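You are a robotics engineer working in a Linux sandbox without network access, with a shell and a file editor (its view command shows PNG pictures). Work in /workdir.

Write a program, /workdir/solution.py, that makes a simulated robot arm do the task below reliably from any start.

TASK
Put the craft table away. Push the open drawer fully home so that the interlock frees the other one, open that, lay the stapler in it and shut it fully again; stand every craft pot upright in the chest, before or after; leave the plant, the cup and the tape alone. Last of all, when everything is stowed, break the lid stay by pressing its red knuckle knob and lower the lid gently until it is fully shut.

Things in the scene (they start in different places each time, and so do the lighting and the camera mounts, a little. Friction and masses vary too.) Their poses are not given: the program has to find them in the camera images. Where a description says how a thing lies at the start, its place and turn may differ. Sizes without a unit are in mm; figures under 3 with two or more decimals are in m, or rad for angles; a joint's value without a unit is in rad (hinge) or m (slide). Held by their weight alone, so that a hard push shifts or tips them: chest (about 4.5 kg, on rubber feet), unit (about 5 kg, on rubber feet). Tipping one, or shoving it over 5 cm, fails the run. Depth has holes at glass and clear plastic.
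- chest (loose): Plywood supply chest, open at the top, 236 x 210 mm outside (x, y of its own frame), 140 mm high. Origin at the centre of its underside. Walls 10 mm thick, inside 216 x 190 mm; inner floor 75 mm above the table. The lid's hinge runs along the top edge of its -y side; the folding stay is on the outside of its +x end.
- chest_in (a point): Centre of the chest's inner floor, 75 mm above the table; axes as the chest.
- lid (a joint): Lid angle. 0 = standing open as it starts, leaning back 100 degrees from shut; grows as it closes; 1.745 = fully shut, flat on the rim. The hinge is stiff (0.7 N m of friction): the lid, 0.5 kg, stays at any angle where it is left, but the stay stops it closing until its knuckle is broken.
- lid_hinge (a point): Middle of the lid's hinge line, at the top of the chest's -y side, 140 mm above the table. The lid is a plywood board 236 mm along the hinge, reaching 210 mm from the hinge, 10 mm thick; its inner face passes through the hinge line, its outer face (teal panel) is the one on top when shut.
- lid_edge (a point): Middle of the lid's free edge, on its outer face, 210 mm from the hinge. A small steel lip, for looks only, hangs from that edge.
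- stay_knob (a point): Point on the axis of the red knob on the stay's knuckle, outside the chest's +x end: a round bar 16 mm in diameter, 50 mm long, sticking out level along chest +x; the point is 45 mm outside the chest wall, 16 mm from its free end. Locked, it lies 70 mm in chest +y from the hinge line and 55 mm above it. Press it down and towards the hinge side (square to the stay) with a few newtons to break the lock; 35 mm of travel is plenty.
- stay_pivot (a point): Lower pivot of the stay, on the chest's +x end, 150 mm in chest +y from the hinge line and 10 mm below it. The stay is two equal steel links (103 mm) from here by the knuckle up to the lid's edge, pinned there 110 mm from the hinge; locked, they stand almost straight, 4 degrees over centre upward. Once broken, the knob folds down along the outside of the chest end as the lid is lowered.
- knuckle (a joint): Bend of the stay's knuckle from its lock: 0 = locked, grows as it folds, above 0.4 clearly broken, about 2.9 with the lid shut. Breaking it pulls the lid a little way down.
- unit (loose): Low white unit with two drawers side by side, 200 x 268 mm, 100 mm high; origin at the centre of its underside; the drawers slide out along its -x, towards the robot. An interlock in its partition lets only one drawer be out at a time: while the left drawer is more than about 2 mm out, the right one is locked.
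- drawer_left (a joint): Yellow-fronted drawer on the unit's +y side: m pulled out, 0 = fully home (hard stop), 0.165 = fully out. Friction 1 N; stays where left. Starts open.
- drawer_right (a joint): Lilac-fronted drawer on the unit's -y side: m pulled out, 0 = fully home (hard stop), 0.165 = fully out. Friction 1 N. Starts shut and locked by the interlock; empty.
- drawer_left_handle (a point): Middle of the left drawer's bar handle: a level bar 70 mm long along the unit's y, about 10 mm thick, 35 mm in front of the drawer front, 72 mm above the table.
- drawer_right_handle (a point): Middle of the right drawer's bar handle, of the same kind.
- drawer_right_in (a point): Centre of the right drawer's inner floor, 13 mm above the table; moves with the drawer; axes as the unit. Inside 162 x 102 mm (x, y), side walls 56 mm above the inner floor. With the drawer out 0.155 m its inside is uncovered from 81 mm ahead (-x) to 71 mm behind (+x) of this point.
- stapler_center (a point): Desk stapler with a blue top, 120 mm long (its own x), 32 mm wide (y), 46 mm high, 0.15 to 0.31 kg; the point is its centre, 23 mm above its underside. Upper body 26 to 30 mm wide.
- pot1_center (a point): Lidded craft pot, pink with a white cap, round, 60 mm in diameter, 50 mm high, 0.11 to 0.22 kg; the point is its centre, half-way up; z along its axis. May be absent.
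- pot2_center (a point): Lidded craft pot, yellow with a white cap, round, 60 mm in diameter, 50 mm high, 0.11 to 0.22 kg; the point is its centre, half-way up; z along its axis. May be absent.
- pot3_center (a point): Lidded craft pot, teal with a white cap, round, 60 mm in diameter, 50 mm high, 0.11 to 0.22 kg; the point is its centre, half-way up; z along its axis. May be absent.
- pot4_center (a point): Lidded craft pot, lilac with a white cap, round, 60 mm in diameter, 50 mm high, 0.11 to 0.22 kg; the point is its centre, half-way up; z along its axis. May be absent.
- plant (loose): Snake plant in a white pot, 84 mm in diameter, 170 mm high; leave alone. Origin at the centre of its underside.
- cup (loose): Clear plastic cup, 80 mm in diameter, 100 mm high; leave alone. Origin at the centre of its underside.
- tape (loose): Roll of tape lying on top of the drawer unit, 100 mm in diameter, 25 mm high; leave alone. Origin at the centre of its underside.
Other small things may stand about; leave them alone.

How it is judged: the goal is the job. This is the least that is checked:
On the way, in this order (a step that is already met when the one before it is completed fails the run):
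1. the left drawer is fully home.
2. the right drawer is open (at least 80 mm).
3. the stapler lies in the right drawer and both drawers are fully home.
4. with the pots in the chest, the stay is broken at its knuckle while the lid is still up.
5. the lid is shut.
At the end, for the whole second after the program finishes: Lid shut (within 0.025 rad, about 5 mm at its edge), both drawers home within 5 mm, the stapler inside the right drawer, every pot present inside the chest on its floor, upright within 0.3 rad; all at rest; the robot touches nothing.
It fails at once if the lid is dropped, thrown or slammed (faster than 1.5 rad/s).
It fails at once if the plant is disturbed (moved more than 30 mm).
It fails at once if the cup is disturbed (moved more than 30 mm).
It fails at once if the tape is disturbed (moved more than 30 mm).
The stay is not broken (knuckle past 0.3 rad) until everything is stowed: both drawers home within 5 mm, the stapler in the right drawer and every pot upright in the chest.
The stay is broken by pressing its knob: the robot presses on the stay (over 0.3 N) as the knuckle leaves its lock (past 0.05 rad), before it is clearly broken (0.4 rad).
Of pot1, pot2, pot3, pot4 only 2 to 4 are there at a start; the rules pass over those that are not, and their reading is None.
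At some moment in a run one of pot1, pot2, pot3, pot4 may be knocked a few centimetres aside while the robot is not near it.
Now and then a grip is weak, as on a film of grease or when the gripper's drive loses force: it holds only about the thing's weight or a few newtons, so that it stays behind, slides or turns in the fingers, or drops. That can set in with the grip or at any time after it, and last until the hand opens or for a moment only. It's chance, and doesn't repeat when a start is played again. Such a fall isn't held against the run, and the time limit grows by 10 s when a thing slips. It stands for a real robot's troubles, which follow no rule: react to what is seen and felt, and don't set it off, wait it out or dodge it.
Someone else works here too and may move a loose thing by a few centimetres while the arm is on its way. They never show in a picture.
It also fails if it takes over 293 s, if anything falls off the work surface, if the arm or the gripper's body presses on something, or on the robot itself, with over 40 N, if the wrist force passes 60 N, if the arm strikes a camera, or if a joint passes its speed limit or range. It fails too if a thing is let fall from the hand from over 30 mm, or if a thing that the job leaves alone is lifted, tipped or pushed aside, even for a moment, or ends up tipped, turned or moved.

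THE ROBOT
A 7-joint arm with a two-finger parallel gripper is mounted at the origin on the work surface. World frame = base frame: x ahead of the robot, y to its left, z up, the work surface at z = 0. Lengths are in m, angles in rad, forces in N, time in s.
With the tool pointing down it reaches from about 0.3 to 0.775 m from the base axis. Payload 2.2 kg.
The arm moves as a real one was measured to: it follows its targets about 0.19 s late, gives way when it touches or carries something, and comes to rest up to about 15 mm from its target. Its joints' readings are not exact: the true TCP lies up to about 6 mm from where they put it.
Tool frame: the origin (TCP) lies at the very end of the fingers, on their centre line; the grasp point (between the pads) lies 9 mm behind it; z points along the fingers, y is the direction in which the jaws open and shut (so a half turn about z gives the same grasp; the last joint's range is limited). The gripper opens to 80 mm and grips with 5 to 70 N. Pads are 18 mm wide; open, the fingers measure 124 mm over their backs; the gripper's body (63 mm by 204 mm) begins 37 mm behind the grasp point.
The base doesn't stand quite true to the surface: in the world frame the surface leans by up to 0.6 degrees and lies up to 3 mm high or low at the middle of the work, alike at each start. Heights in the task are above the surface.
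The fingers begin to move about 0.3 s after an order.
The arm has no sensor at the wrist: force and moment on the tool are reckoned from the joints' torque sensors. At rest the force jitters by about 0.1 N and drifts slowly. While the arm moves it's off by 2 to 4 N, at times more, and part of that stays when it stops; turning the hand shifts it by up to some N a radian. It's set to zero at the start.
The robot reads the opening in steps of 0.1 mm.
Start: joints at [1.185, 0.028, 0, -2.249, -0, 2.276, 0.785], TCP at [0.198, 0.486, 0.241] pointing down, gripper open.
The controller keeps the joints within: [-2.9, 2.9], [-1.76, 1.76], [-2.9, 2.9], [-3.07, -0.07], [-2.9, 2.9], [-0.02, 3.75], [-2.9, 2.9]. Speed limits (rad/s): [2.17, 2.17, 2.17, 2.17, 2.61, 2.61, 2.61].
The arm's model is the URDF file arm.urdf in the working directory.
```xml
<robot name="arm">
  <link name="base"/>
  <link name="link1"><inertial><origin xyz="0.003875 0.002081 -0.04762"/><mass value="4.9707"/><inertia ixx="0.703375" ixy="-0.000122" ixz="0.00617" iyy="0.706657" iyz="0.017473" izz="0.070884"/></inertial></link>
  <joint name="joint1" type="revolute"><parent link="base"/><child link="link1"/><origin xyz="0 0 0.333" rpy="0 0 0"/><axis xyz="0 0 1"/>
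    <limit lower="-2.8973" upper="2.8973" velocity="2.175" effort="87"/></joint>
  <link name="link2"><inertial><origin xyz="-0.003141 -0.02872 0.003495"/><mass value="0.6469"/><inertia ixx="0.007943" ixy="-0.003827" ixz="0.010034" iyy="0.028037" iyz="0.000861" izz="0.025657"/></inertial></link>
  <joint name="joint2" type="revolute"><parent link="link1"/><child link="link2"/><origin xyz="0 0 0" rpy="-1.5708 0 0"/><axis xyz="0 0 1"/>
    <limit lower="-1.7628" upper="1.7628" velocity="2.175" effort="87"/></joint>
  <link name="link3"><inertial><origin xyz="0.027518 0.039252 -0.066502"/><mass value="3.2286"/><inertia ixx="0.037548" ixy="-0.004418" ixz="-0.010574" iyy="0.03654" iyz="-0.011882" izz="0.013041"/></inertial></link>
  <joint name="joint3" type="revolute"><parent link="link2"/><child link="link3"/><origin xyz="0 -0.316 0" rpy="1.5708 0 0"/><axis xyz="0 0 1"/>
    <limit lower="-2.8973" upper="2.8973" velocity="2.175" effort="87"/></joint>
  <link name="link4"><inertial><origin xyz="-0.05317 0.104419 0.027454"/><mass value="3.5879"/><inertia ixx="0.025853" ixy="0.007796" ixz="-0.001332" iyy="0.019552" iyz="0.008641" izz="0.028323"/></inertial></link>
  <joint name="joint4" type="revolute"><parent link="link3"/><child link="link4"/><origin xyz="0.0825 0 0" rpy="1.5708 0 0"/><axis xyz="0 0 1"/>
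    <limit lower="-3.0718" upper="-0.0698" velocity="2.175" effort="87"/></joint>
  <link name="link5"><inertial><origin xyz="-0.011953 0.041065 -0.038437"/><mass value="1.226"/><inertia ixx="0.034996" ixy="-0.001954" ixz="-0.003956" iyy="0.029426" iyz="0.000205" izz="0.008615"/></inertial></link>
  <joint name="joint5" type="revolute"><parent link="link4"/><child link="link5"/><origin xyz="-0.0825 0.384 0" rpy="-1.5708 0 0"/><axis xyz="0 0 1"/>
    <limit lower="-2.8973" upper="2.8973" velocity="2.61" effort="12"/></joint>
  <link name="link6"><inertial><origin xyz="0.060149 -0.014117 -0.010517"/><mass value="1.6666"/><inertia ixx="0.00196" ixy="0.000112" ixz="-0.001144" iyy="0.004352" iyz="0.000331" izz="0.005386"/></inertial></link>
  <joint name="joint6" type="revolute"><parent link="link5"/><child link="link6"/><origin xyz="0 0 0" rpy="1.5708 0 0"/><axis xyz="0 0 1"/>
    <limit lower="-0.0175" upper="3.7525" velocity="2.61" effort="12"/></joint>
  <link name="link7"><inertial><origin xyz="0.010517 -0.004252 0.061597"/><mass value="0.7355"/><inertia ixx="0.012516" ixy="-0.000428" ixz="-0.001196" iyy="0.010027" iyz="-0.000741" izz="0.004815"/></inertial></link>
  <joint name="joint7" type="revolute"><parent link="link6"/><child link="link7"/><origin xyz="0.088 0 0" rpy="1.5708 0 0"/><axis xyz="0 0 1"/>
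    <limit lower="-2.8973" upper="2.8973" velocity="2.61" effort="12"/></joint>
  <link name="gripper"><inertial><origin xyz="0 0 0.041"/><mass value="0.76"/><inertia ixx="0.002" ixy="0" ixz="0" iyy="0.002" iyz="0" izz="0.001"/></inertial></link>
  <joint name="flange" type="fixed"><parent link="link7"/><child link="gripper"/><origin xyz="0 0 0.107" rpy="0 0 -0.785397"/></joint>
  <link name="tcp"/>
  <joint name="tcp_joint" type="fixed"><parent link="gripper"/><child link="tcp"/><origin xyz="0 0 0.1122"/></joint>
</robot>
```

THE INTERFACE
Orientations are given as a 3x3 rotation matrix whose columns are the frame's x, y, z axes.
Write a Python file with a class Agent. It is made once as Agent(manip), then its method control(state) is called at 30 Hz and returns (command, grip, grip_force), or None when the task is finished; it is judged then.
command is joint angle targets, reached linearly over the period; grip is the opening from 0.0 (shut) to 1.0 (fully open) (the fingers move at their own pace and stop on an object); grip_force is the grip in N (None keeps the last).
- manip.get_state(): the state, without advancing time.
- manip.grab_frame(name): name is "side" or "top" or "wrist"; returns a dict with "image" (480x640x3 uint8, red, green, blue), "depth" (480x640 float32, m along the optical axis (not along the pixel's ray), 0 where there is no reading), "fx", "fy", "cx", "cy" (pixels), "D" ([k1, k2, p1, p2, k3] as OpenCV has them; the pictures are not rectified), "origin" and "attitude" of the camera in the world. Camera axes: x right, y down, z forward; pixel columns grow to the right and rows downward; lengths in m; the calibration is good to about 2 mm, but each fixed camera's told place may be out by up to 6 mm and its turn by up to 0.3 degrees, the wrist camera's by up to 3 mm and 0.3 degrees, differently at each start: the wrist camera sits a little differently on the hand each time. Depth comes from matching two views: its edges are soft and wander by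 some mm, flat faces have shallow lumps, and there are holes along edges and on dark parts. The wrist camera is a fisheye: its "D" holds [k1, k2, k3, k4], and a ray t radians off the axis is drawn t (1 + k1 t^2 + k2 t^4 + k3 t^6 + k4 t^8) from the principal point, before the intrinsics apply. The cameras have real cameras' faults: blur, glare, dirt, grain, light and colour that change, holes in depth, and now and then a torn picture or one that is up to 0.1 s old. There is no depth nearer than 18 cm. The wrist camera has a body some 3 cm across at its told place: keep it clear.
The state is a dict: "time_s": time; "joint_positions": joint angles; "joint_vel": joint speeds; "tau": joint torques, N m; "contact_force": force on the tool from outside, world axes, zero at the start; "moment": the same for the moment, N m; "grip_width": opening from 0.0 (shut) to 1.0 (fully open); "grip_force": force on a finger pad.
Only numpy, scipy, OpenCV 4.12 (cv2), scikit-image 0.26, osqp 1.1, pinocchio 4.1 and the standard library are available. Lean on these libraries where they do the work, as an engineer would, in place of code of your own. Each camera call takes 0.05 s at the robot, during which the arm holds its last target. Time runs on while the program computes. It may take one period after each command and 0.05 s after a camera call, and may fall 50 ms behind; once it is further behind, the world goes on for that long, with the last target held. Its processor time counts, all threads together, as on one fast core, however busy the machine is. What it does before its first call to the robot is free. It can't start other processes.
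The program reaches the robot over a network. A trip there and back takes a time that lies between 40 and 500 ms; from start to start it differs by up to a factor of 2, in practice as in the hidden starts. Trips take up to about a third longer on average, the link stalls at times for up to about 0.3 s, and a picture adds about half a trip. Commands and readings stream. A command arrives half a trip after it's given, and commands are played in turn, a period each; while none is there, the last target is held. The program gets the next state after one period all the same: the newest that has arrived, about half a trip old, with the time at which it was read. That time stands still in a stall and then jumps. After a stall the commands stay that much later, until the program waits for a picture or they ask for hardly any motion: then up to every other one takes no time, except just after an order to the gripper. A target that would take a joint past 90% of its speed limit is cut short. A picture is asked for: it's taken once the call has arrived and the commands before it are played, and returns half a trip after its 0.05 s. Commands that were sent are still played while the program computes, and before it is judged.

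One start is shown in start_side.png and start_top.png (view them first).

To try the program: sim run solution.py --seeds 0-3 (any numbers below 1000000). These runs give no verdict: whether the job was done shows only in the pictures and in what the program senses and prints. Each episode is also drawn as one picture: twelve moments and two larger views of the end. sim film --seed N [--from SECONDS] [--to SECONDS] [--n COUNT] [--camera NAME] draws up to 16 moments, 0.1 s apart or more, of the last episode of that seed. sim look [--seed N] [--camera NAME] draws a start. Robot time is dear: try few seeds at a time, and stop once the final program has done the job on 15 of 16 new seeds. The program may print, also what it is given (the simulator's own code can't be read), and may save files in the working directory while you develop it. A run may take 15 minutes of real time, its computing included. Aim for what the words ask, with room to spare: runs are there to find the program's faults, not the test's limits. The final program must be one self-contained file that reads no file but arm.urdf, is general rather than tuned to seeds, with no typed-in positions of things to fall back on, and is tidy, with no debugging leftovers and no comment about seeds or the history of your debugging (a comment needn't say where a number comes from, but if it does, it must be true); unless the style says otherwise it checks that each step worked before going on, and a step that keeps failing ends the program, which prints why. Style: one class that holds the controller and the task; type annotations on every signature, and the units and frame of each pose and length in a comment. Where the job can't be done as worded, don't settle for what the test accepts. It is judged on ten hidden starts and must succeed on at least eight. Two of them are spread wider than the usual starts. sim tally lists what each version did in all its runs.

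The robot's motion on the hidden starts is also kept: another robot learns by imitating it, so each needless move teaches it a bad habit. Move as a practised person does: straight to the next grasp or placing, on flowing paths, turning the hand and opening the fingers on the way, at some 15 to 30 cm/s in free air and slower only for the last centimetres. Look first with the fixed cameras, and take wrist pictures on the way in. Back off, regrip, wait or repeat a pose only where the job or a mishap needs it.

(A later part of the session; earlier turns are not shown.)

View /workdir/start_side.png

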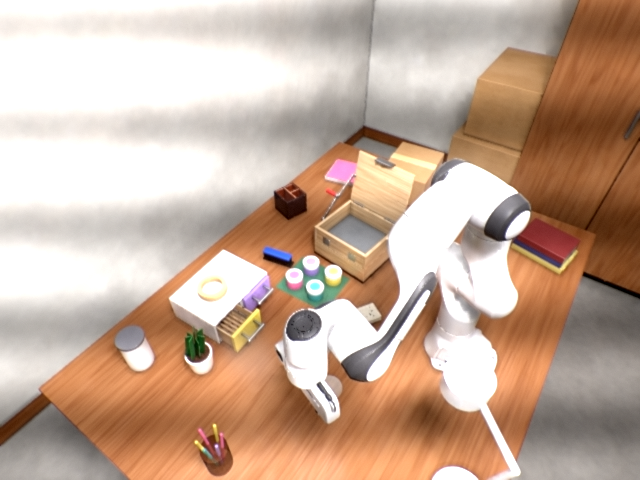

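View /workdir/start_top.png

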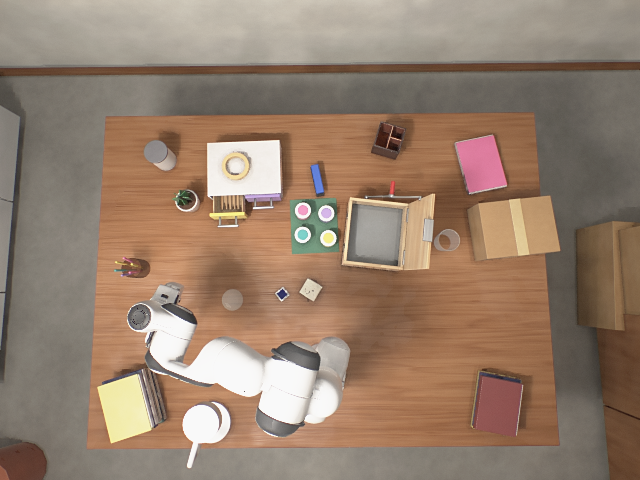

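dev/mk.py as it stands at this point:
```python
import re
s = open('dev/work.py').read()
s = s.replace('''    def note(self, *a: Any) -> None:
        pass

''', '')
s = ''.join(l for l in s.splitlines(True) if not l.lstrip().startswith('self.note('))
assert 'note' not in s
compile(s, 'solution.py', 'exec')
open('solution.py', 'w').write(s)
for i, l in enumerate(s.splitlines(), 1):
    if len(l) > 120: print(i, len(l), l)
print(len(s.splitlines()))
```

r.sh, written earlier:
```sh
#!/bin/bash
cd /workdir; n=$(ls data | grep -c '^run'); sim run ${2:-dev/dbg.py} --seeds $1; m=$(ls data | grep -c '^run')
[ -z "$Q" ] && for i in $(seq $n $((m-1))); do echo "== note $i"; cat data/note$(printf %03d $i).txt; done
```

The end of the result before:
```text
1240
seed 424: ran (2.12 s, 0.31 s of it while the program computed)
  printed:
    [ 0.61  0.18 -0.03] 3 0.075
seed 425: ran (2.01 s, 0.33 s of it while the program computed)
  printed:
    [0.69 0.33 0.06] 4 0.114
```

```bash
cd /workdir && dev/r.sh 424-425 2>&1 | grep -v " stowed\| glance\| pots " | head -150
```

```text
seed 424: ran (68.02 s, 0.52 s of it while the program computed)
  peaks (forces smoothed over 0.04 s; joint_speed as a share of its limit): {'wrist_N': 13.0, 'joint_speed': 0.69}; upsets: ['pot2 knocked at 31.1 s']
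  printed:
    log 35
    The table is put away.
seed 425: ran (74.89 s, 0.54 s of it while the program computed)
  peaks (forces smoothed over 0.04 s; joint_speed as a share of its limit): {'wrist_N': 13.51, 'joint_speed': 0.67}
  printed:
    log 34
    The table is put away.
seed 424 drawn, picture: /workdir/pics/film_107_424.png
seed 425 drawn, picture: /workdir/pics/film_107_425.png
2 run
== note 34
0.0 STEP finding the things
0.0 unit [0.6897 0.3255 0.0548] 0.7802
0.0 chest [ 0.4277 -0.1579  0.0841] 0.4229
0.0 stapler [0.6877 0.0858 0.3806] 0.8991
0.0 survey [0.689  0.3255 0.0597] [ 0.4295 -0.1563  0.094 ] [0.6878 0.0853 0.3797] 0.1139 [0.4488 0.0103] [0.5536 0.0306] [0.4486 0.1161] [0.5505 0.1244]
0.7 STEP shutting the left drawer
2.4 handle [0.4312 0.3721 0.0583] 0.7903
2.4 unit [0.6954 0.3257 0.0639] 0.5468
5.8 push 0.0134 8.0751 [-0.0002 -0.0027  0.0035 -0.001  -0.0132 -0.0092]
5.8 STEP opening the right drawer
8.2 hook [-0.0016 -0.0016  0.0072 -0.0002 -0.0024 -0.0009]
10.4 push 0.0136 5.0844 [ 0.0005  0.0009 -0.0018 -0.0037  0.009   0.0056]
10.4 STEP stowing the stapler
12.6 stapler [0.6945 0.0743 0.3869] 0.8248
12.6 grasp [0.6945 0.0743 0.023  0.3869 0.     0.05  ]
15.6 held 0.0297 21.8732 [-0.0003  0.0005  0.0012 -0.0004  0.0009  0.0012]
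17.8 unit [0.6998 0.3212 0.0623] 0.3035
20.2 down [0.5193 0.2443 0.036  0.0623 0.     0.    ] [-0.0025 -0.0024  0.0073 -0.0028 -0.0064 -0.0036]
20.8 STEP shutting the right drawer
24.7 push 0.0133 6.7851 [-0.0002 -0.0015  0.0013 -0.0005 -0.0138 -0.0068]
24.7 STEP filling the chest
24.7 STEP stowing a pot
26.6 grasp [0.5495 0.1173 0.029  0.4647 0.     0.    ]
29.7 held 0.0590 21.9994 [ 0.0002 -0.0003  0.0002 -0.0013  0.0003  0.0008]
32.2 chest [ 0.431  -0.1644  0.0654] 0.3605
34.0 down [ 0.4204 -0.125   0.104   1.6361  0.      0.    ] [-0.0015  0.0007  0.0076 -0.0014  0.0008  0.0046]
34.5 STEP stowing a pot
35.8 grasp [0.451  0.0054 0.029  1.4361 0.     0.    ]
38.3 held 0.0590 21.9891 [ 0.0007 -0.0003 -0.0002 -0.0037  0.001  -0.0004]
40.1 chest [ 0.4311 -0.1648  0.0654] 0.3908
42.0 down [ 0.4343 -0.2127  0.104   1.6362  0.      0.    ] [-0.0012  0.0011  0.0083 -0.0018  0.0015  0.0041]
42.5 STEP stowing a pot
44.4 grasp [0.5572 0.0186 0.029  0.5637 0.     0.    ]
46.8 held 0.0588 21.9973 [ 0.0004 -0.0008  0.0002  0.0017  0.0001 -0.0014]
48.9 chest [ 0.4331 -0.1656  0.0653] 0.2642
50.9 down [ 0.365  -0.1661  0.104   0.0674  0.      0.    ] [-0.0018  0.0011  0.0077 -0.0008 -0.0055  0.001 ]
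51.4 STEP stowing a pot
53.2 grasp [0.4569 0.1085 0.029  0.2635 0.     0.    ]
55.7 held 0.0588 21.9408 [ 0.0005 -0.0008 -0.0003 -0.0011 -0.001  -0.0002]
57.9 chest [ 0.4332 -0.1653  0.0715] 0.2915
59.8 down [ 0.491  -0.1331  0.104   0.2697  0.      0.    ] [-0.0012  0.0003  0.0083  0.0004 -0.0036 -0.0001]
59.9 table 
62.0 chest [ 0.4319 -0.1635  0.0697] 0.4268
62.0 STEP breaking the stay
65.0 pressed [-0.0011  0.0027  0.0131 -0.0077 -0.0012 -0.0081]
66.3 chest [ 0.4333 -0.1644  0.0686] 0.4509
66.3 knob 178 0.1760
66.3 STEP lowering the lid
72.0 shut [ 0.0016 -0.0001  0.0004 -0.002   0.0018 -0.0058] [-3.6178  1.194  11.0475]
73.2 lid 3148 0.1502
== note 35
0.0 STEP finding the things
0.0 unit [ 0.6109  0.1833 -0.0213] 0.8427
0.0 chest [ 0.3926 -0.3207  0.1073] 0.4485
0.0 stapler [ 0.7027 -0.0998 -0.3689] 0.8663
0.0 survey [ 0.611   0.1836 -0.0279] [ 0.3914 -0.3197  0.105 ] [ 0.7009 -0.0984 -0.365 ] 0.0750 [ 0.4718 -0.1204] [ 0.4875 -0.0249] [ 0.5757 -0.1207]
0.7 STEP shutting the left drawer
2.6 handle [ 0.3908  0.2464 -0.0211] 0.7867
2.6 unit [ 0.6128  0.1794 -0.0157] 0.5638
5.8 push 0.0141 7.3452 [-0.0011 -0.0022  0.0009 -0.0003 -0.0179 -0.0082]
5.8 STEP opening the right drawer
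8.2 hook [-0.0012 -0.0009  0.0061  0.0005 -0.0011 -0.0014]
10.5 push 0.0140 10.1511 [ 0.001   0.0004 -0.0007 -0.004   0.0083  0.0041]
10.5 STEP stowing the stapler
13.0 stapler [ 0.7076 -0.1084 -0.4242] 0.8426
13.0 grasp [ 0.7076 -0.1084  0.023  -0.4242  0.      0.    ]
15.9 held 0.0296 21.9952 [-0.0008 -0.0001  0.0009 -0.0004 -0.0012 -0.0003]
18.6 unit [ 0.6141  0.1746 -0.0171] 0.3002
20.8 down [ 0.428   0.1122  0.036  -0.0171  0.      0.    ] [-0.0027 -0.0015  0.0067 -0.0022 -0.0076 -0.0008]
21.2 STEP shutting the right drawer
25.2 push 0.0133 4.5719 [-0.0003 -0.0006  0.0003 -0.0007 -0.0133 -0.0037]
25.2 STEP filling the chest
25.2 STEP stowing a pot
27.2 grasp [ 0.4872 -0.0376  0.029   1.8757  0.      0.    ]
29.9 held 0.0588 21.9965 [ 0.0005  0.0003 -0.0001 -0.0026  0.0008 -0.0003]
32.2 chest [ 0.3863 -0.3338  0.0918] 0.3585
34.2 down [ 0.3747 -0.2947  0.104   1.6625  0.      0.    ] [-0.0009  0.0015  0.0079 -0.0014  0.0026  0.0037]
34.7 STEP stowing a pot
36.2 grasp [ 0.472  -0.129   0.029   1.6625  0.      0.    ]
39.0 held 0.0592 21.9950 [ 0.0006 -0.0001 -0.0001 -0.0013  0.0007 -0.0006]
41.0 chest [ 0.3867 -0.3342  0.0958] 0.3935
42.9 down [ 0.3913 -0.382   0.104   1.6665  0.      0.    ] [-0.001   0.0022  0.0086 -0.001   0.0059  0.0029]
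43.4 STEP stowing a pot
45.6 grasp [ 0.5684 -0.0612  0.029   0.894   0.      0.    ]
48.2 held 0.0591 21.9966 [ 0.0004 -0.0005  0.0004 -0.0017 -0.0001 -0.0018]
50.6 chest [ 0.3884 -0.3317  0.1091] 0.2281
52.8 down [ 0.4446 -0.2933  0.104   0.3073  0.      0.    ] [-0.0013  0.0013  0.0083  0.0006 -0.0038  0.0028]
52.8 table 
55.1 chest [ 0.3868 -0.3336  0.0952] 0.4768
55.1 STEP breaking the stay
58.1 pressed [-0.0018  0.0035  0.0129 -0.007  -0.0027 -0.0056]
59.4 chest [ 0.3876 -0.3342  0.0959] 0.4796
59.4 knob 175 0.1753
59.4 STEP lowering the lid
65.0 shut [ 0.0016  0.      0.0011 -0.0018  0.0009 -0.0052] [-2.6904  2.8036  7.7394]
66.3 lid 3108 0.1508
```

```bash
cd /workdir && python3 dev/mk.py && python3 - <<'EOF'
import ast,re
src=open('solution.py').read(); t=ast.parse(src)
for n in ast.walk(t):
    if isinstance(n,ast.FunctionDef):
        if n.returns is None or any(a.annotation is None and a.arg!='self' for a in n.args.args): print('unannotated',n.name)
        st={x.id for x in ast.walk(n) if isinstance(x,ast.Name) and isinstance(x.ctx,ast.Store)}
        ld={x.id for x in ast.walk(n) if isinstance(x,ast.Name) and isinstance(x.ctx,ast.Load)}
        if st-ld-{'_'}: print('unused',n.name,st-ld)
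print(re.findall(r'(?i)seed|debug|todo',src))
EOF
md5sum solution.py; sim run solution.py --seeds 500-503
```

```text
1240
[]
9b0f20be42777820927befc6c02469b8  solution.py
seed 500: ran (67.15 s, 1.82 s of it while the program computed)
  peaks (forces smoothed over 0.04 s; joint_speed as a share of its limit): {'wrist_N': 15.29, 'joint_speed': 0.67}; upsets: ['chest was moved 22 mm at 33.1 s']
  printed:
    The table is put away.
seed 501: ran (69.36 s, 1.89 s of it while the program computed)
  peaks (forces smoothed over 0.04 s; joint_speed as a share of its limit): {'wrist_N': 14.24, 'joint_speed': 0.64}; upsets: ['pot3 knocked at 11.0 s']
  printed:
    The table is put away.
seed 502: ran (84.75 s, 2.17 s of it while the program computed)
  peaks (forces smoothed over 0.04 s; joint_speed as a share of its limit): {'wrist_N': 15.04, 'joint_speed': 0.65}; upsets: ['chest was moved 20 mm at 38.0 s', 'pot1 knocked at 46.6 s']
  printed:
    31.7 s, stowing a pot: it slipped from the fingers
    The table is put away.
seed 503: ran (72.42 s, 1.97 s of it while the program computed)
  peaks (forces smoothed over 0.04 s; joint_speed as a share of its limit): {'wrist_N': 14.39, 'joint_speed': 0.66}; upsets: ['pot4 knocked at 50.5 s']
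  printed:
    16.9 s, stowing the stapler: it slipped from the fingers
    The table is put away.
seed 500 drawn, picture: /workdir/pics/film_111_500.png
seed 501 drawn, picture: /workdir/pics/film_111_501.png
seed 502 drawn, picture: /workdir/pics/film_111_502.png
seed 503 drawn, picture: /workdir/pics/film_111_503.png
4 run
```

View /workdir/pics/film_111_500.png

View /workdir/pics/film_111_501.png

View /workdir/pics/film_111_502.png

View /workdir/pics/film_111_503.png

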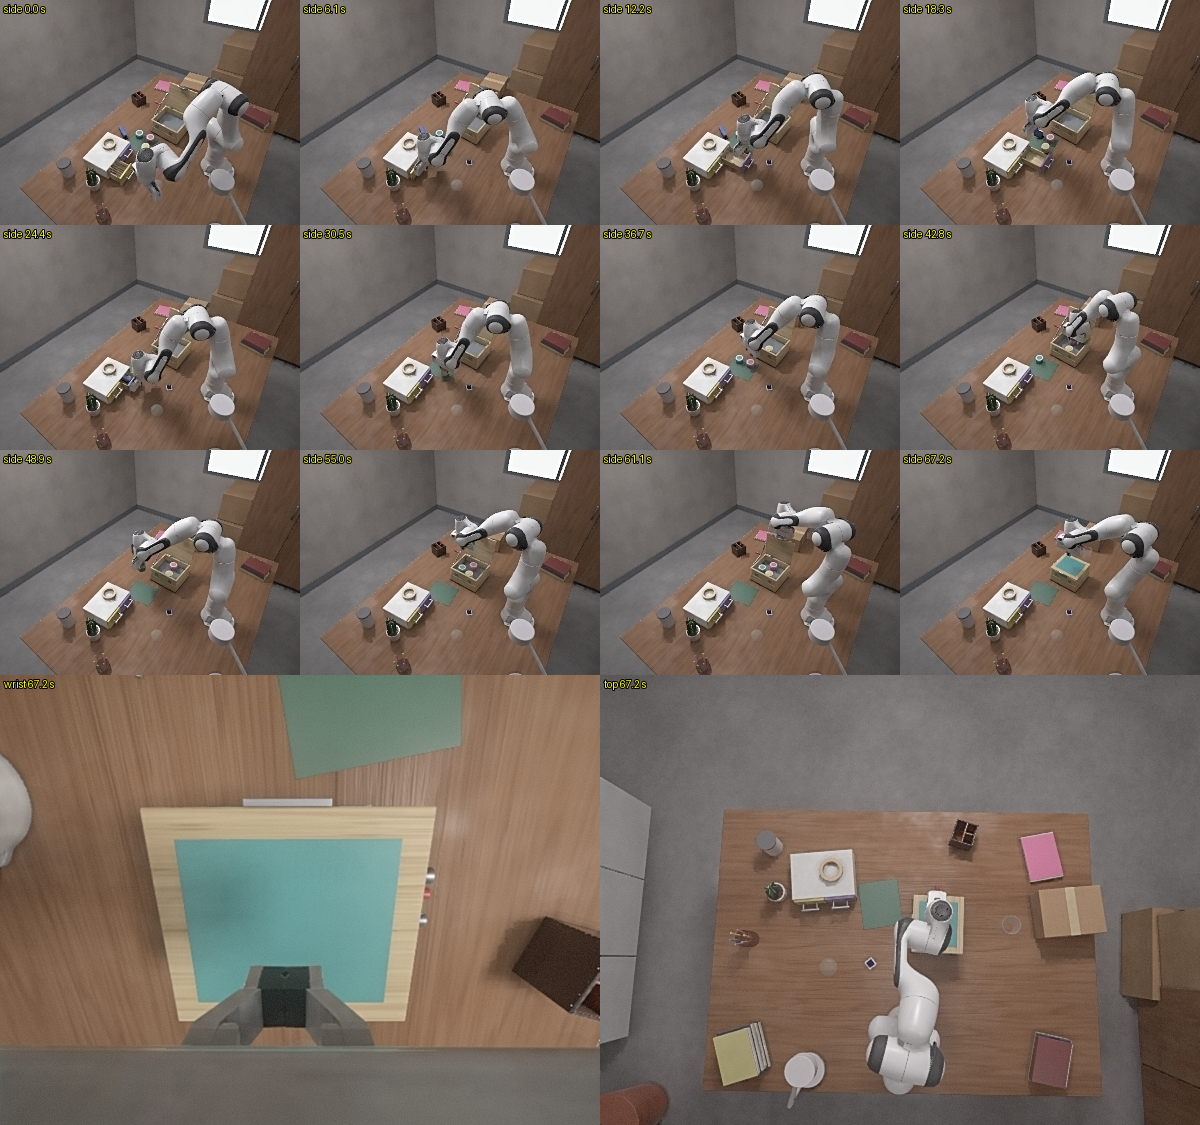

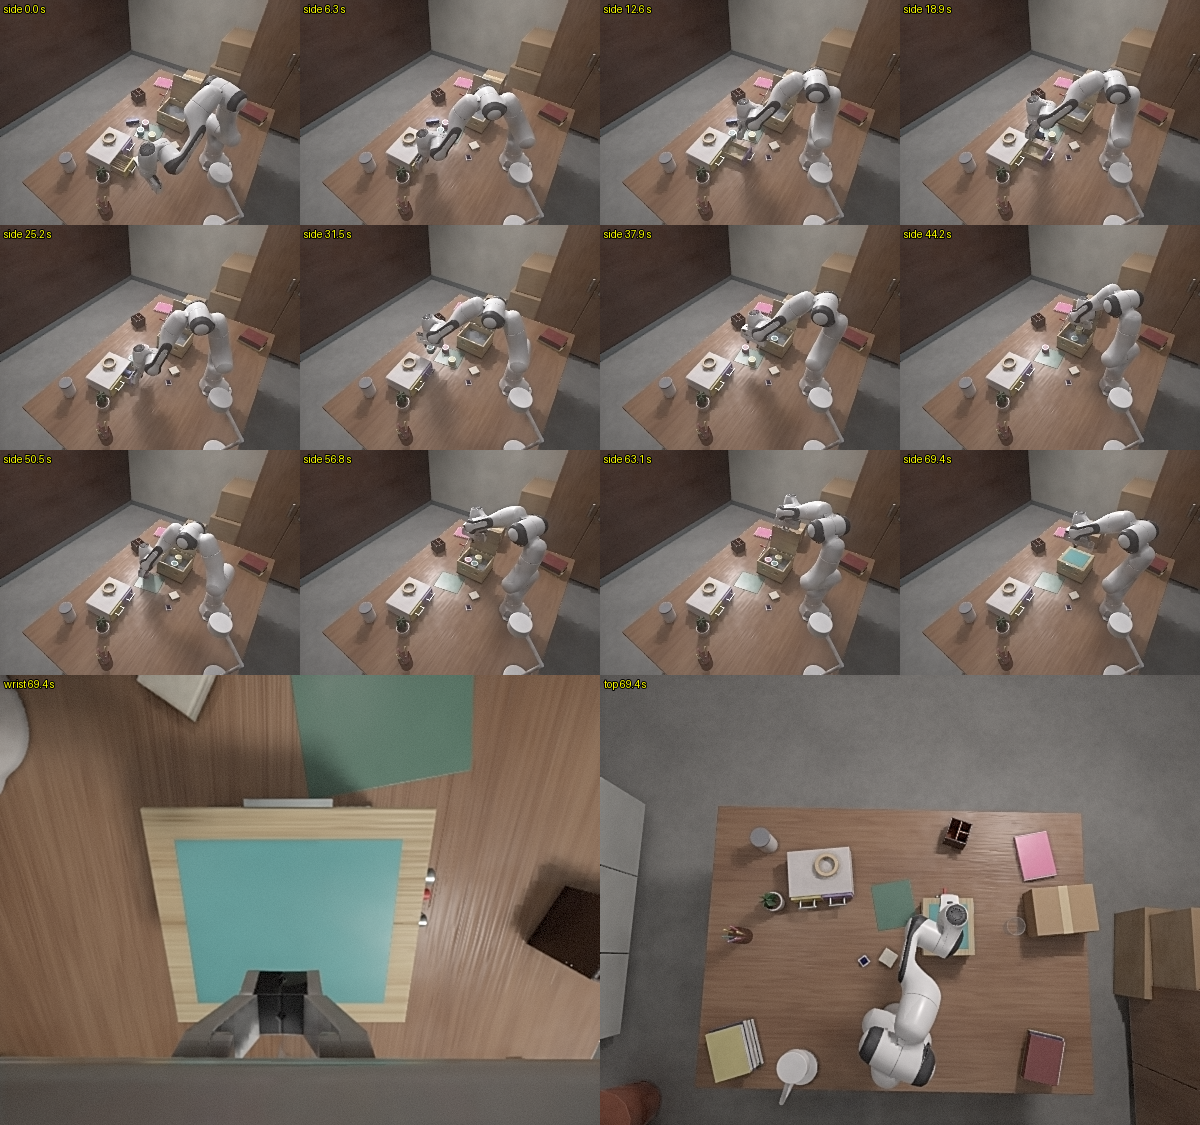

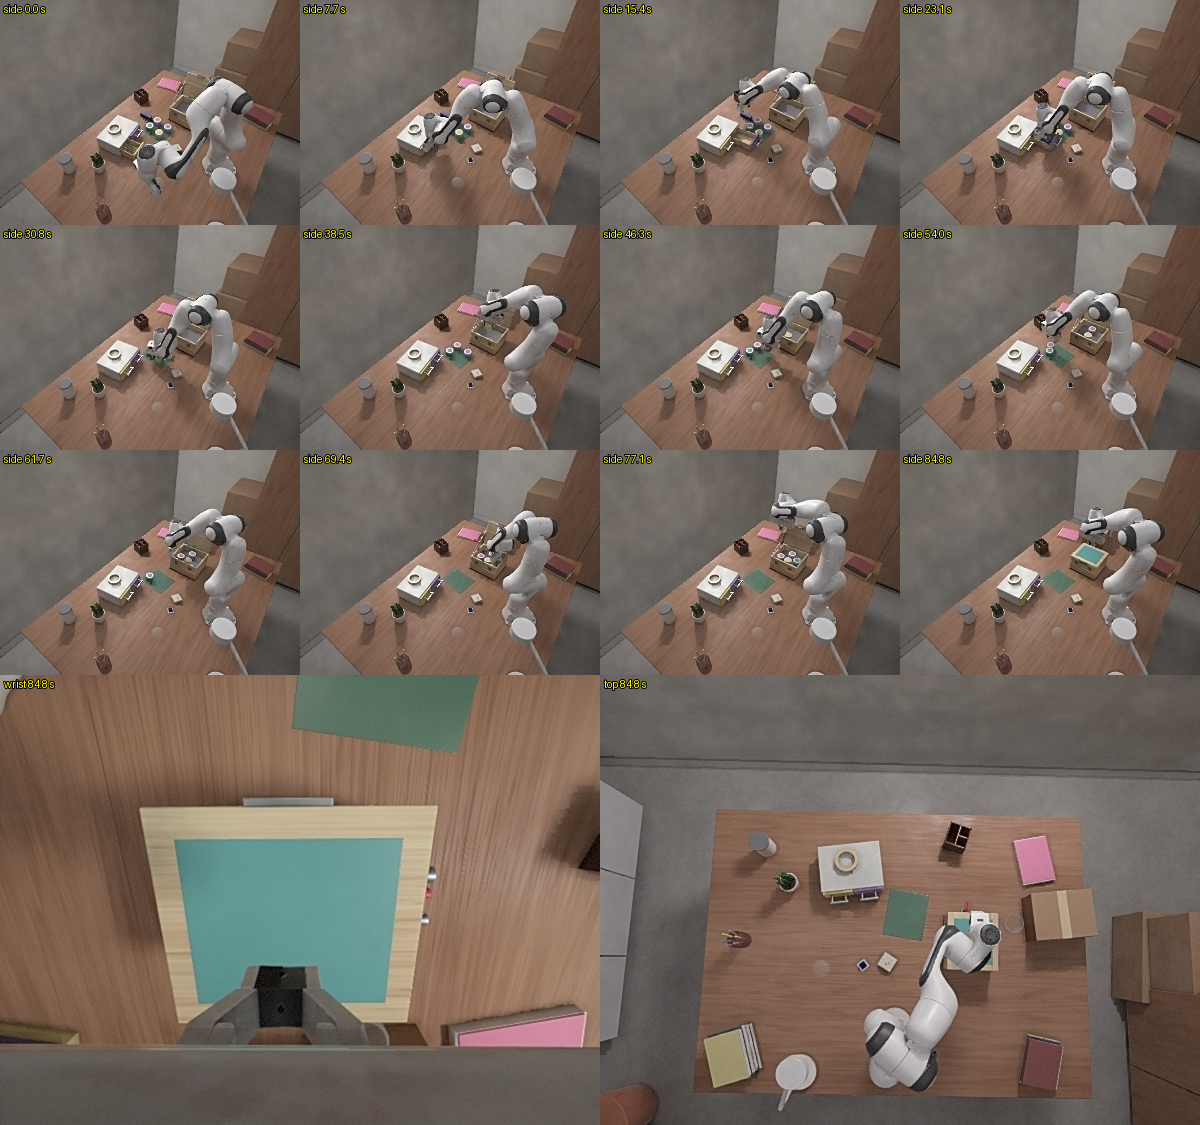

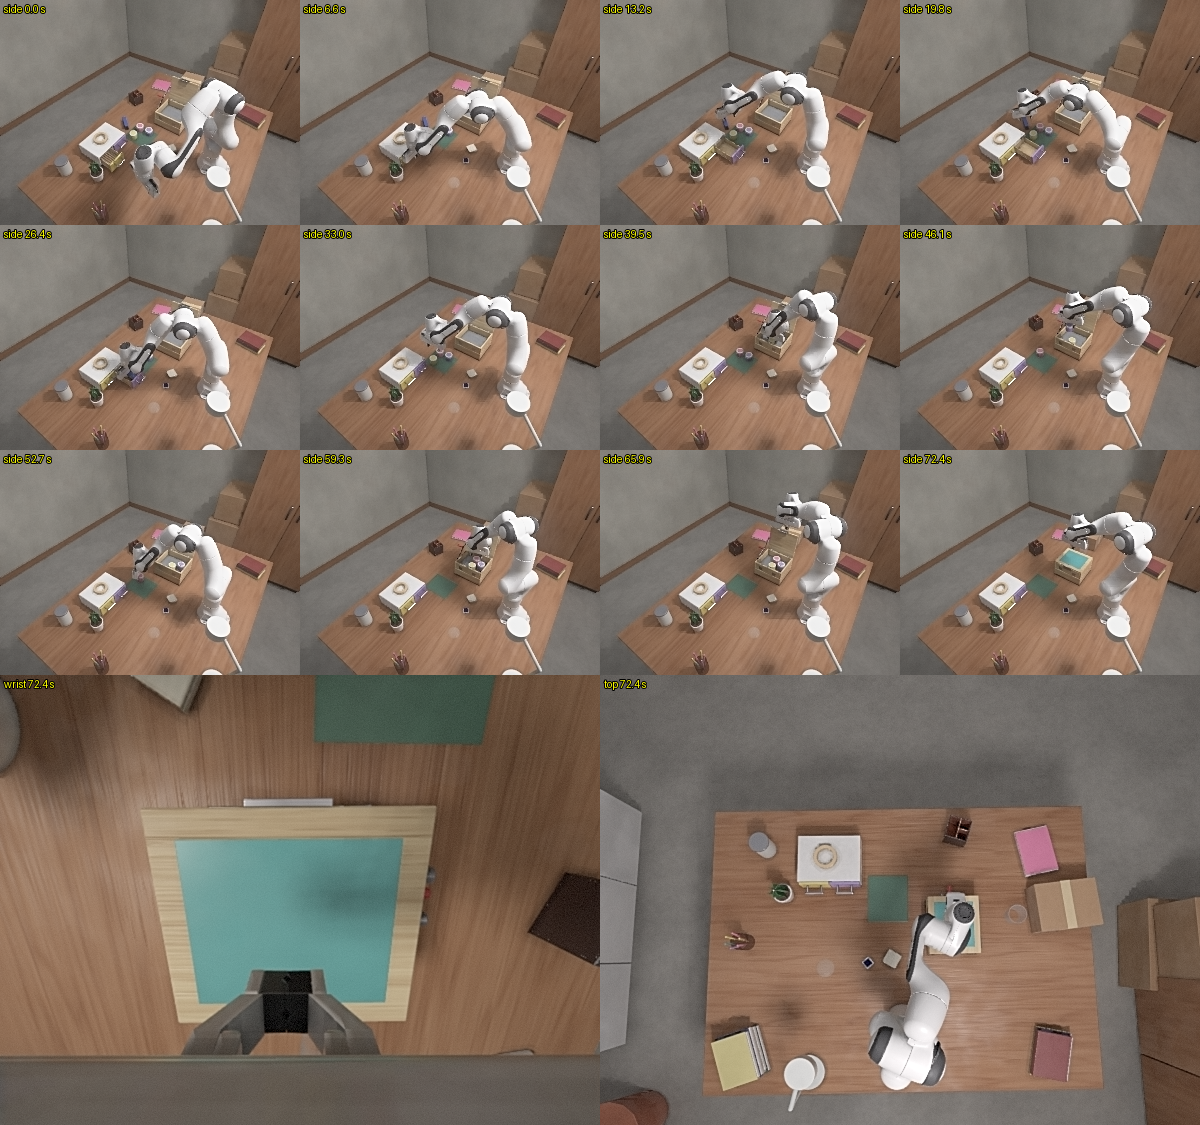

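```bash
cd /workdir && sim run solution.py --seeds 504-507
```

```text
seed 504: ran (69.33 s, 0.78 s of it while the program computed)
  peaks (forces smoothed over 0.04 s; joint_speed as a share of its limit): {'wrist_N': 11.61, 'joint_speed': 0.67}; upsets: ['pot2 knocked at 46.0 s']
  printed:
    The table is put away.
seed 505: ran (74.41 s, 0.72 s of it while the program computed)
  peaks (forces smoothed over 0.04 s; joint_speed as a share of its limit): {'wrist_N': 12.28, 'joint_speed': 0.66}; upsets: ['pot4 knocked at 21.9 s']
  printed:
    The table is put away.
seed 506: ran (81.5 s, 0.76 s of it while the program computed)
  peaks (forces smoothed over 0.04 s; joint_speed as a share of its limit): {'wrist_N': 13.13, 'joint_speed': 0.66}; upsets: ['pot4 knocked at 28.6 s', 'chest was moved 34 mm at 33.6 s']
  printed:
    34.4 s, stowing a pot: the hand met something
    The table is put away.
seed 507: ran (57.78 s, 0.8 s of it while the program computed)
  peaks (forces smoothed over 0.04 s; joint_speed as a share of its limit): {'wrist_N': 14.93, 'joint_speed': 0.69}; upsets: ['pot4 knocked at 12.5 s']
  printed:
    The table is put away.
seed 504 drawn, picture: /workdir/pics/film_115_504.png
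seed 505 drawn, picture: /workdir/pics/film_115_505.png
seed 506 drawn, picture: /workdir/pics/film_115_506.png
seed 507 drawn, picture: /workdir/pics/film_115_507.png
4 run
```

View /workdir/pics/film_115_504.png

View /workdir/pics/film_115_505.png

View /workdir/pics/film_115_506.png

View /workdir/pics/film_115_507.png

```bash
cd /workdir && sim film --seed 506 --from 33 --to 38.5 --n 12 --camera wrist
```

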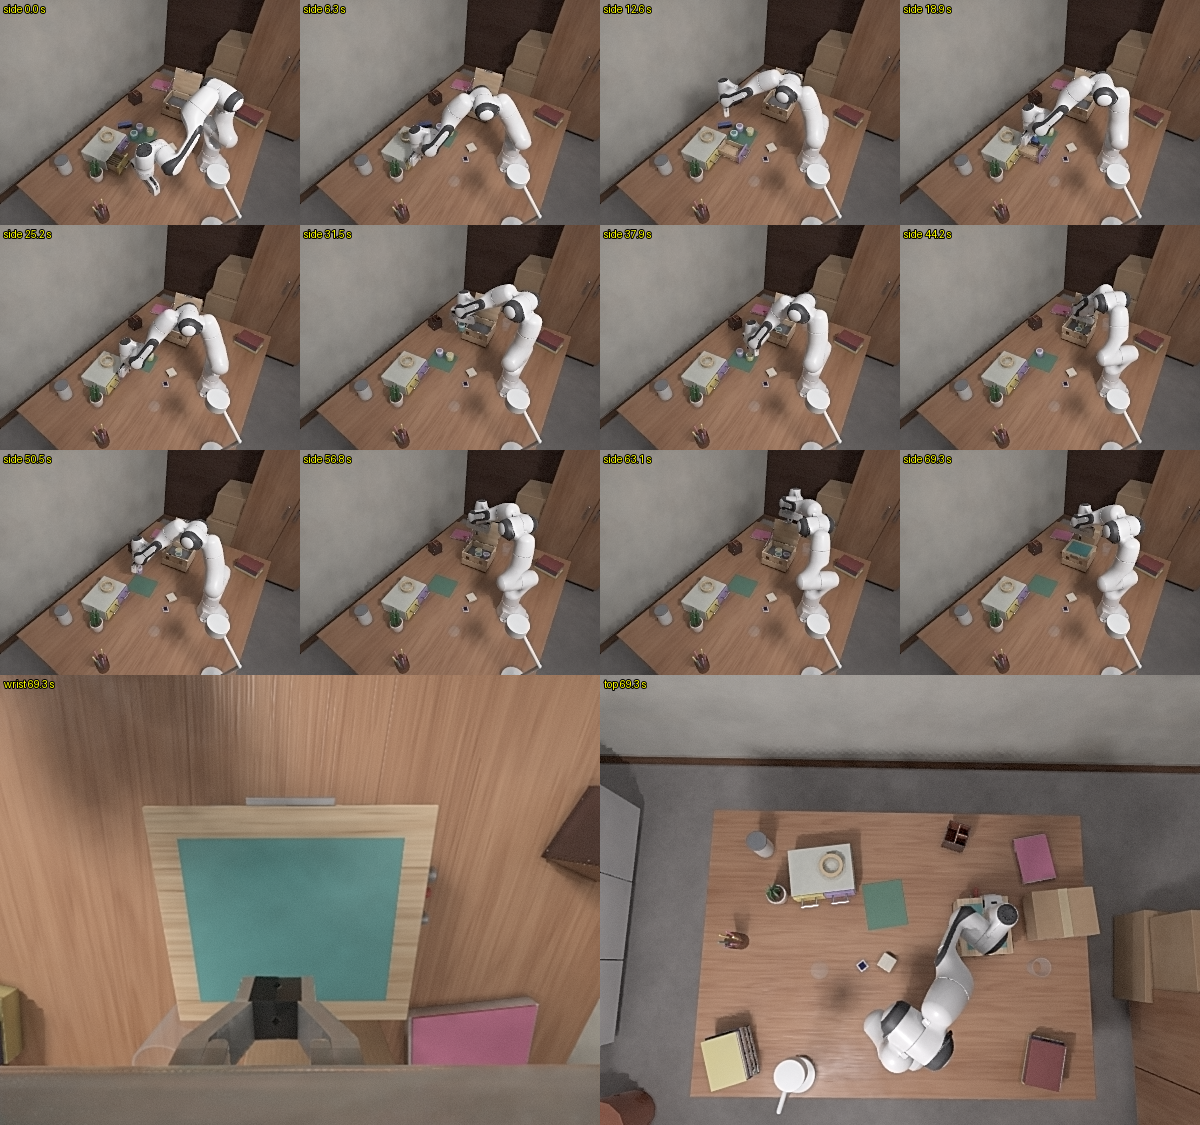

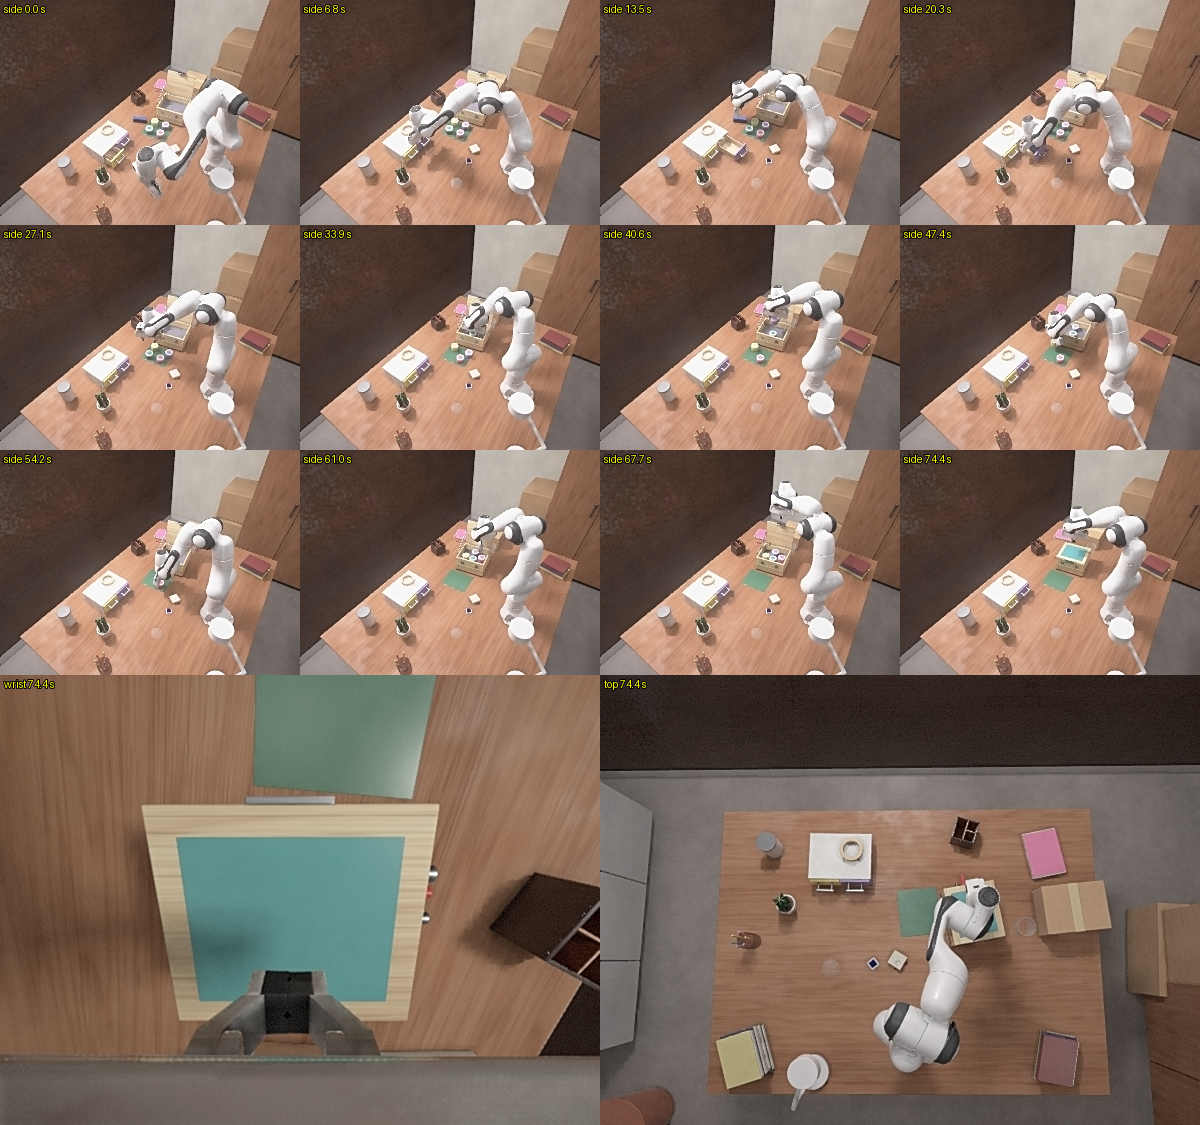

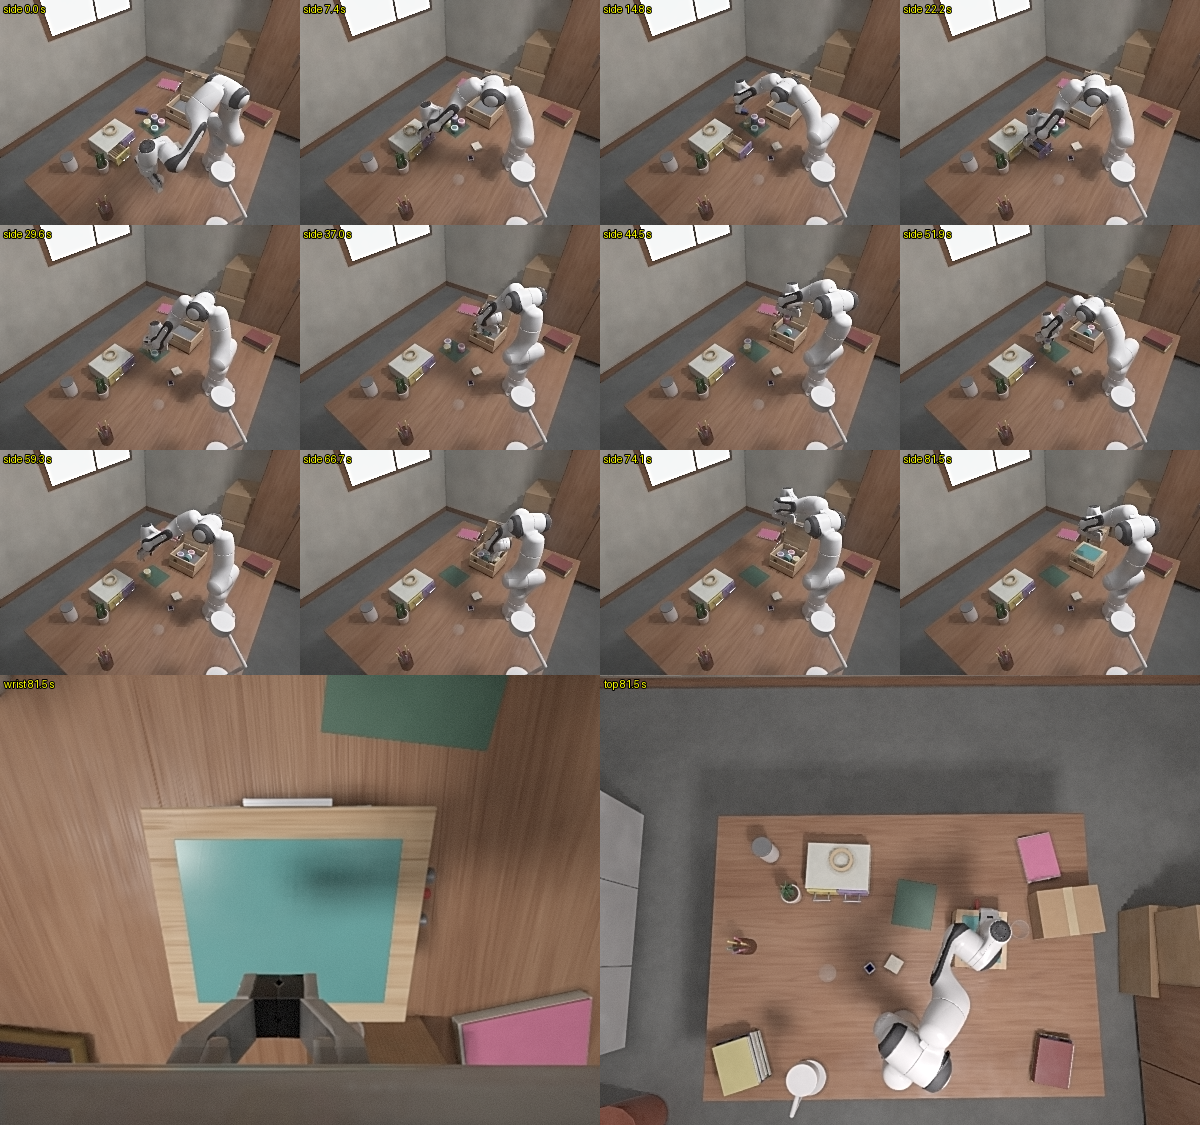

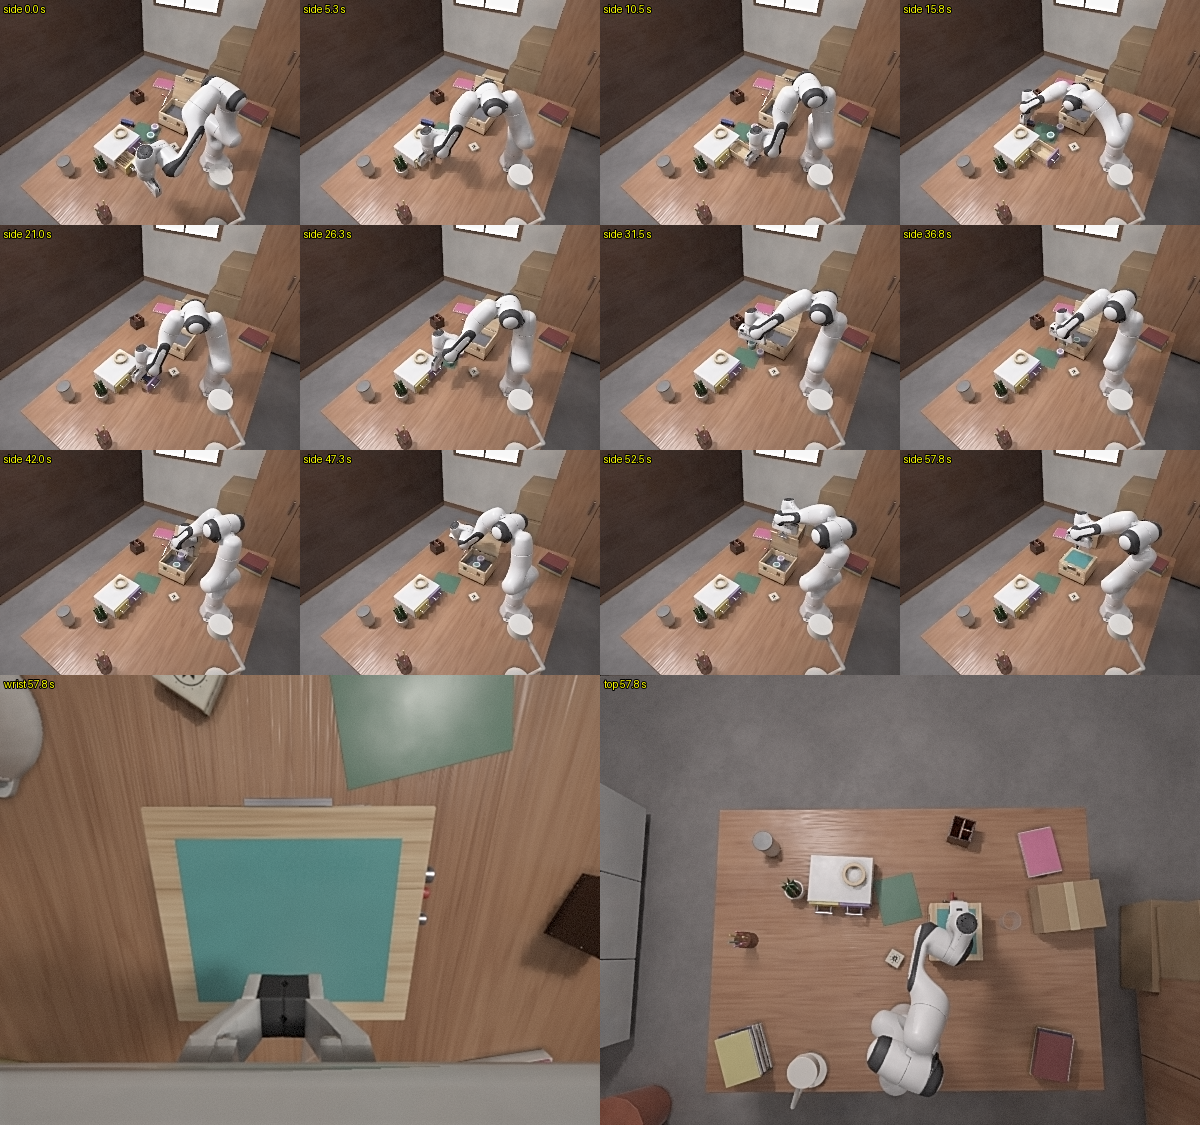

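```text
picture: /workdir/pics/part_8_506.png
```

View /workdir/pics/part_8_506.png

```bash
cd /workdir && sim run solution.py --seeds 508-511
```

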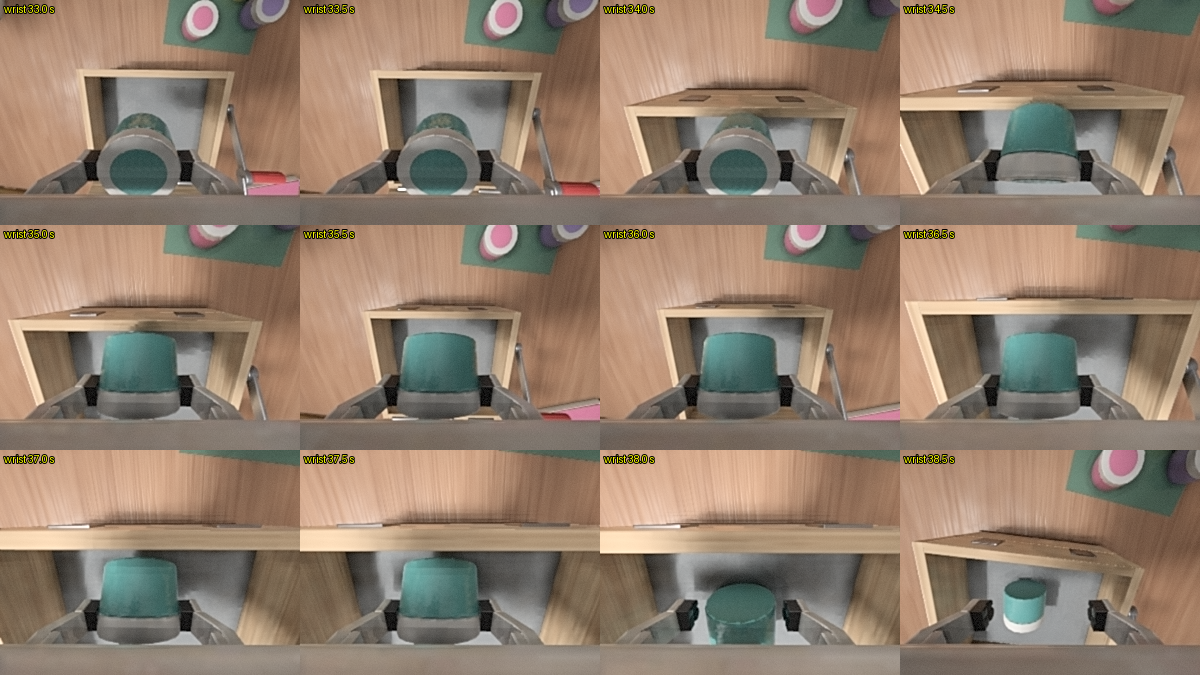

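```text
seed 508: ran (68.85 s, 0.82 s of it while the program computed)
  peaks (forces smoothed over 0.04 s; joint_speed as a share of its limit): {'wrist_N': 12.79, 'joint_speed': 0.68}; upsets: ['chest was moved 34 mm at 33.1 s']
  printed:
    The table is put away.
seed 509: ran (76.23 s, 1.03 s of it while the program computed)
  peaks (forces smoothed over 0.04 s; joint_speed as a share of its limit): {'wrist_N': 16.62, 'joint_speed': 0.65}; upsets: ['pot2 knocked at 15.0 s']
  printed:
    The table is put away.
seed 510: ran (66.63 s, 0.53 s of it while the program computed)
  peaks (forces smoothed over 0.04 s; joint_speed as a share of its limit): {'wrist_N': 12.19, 'joint_speed': 0.63}; upsets: ['pot4 knocked at 44.1 s']
  printed:
    The table is put away.
seed 511: ran (58.55 s, 0.72 s of it while the program computed)
  peaks (forces smoothed over 0.04 s; joint_speed as a share of its limit): {'wrist_N': 12.22, 'joint_speed': 0.64}
  printed:
    The table is put away.
seed 508 drawn, picture: /workdir/pics/film_119_508.png
seed 509 drawn, picture: /workdir/pics/film_119_509.png
seed 510 drawn, picture: /workdir/pics/film_119_510.png
seed 511 drawn, picture: /workdir/pics/film_119_511.png
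4 run
```

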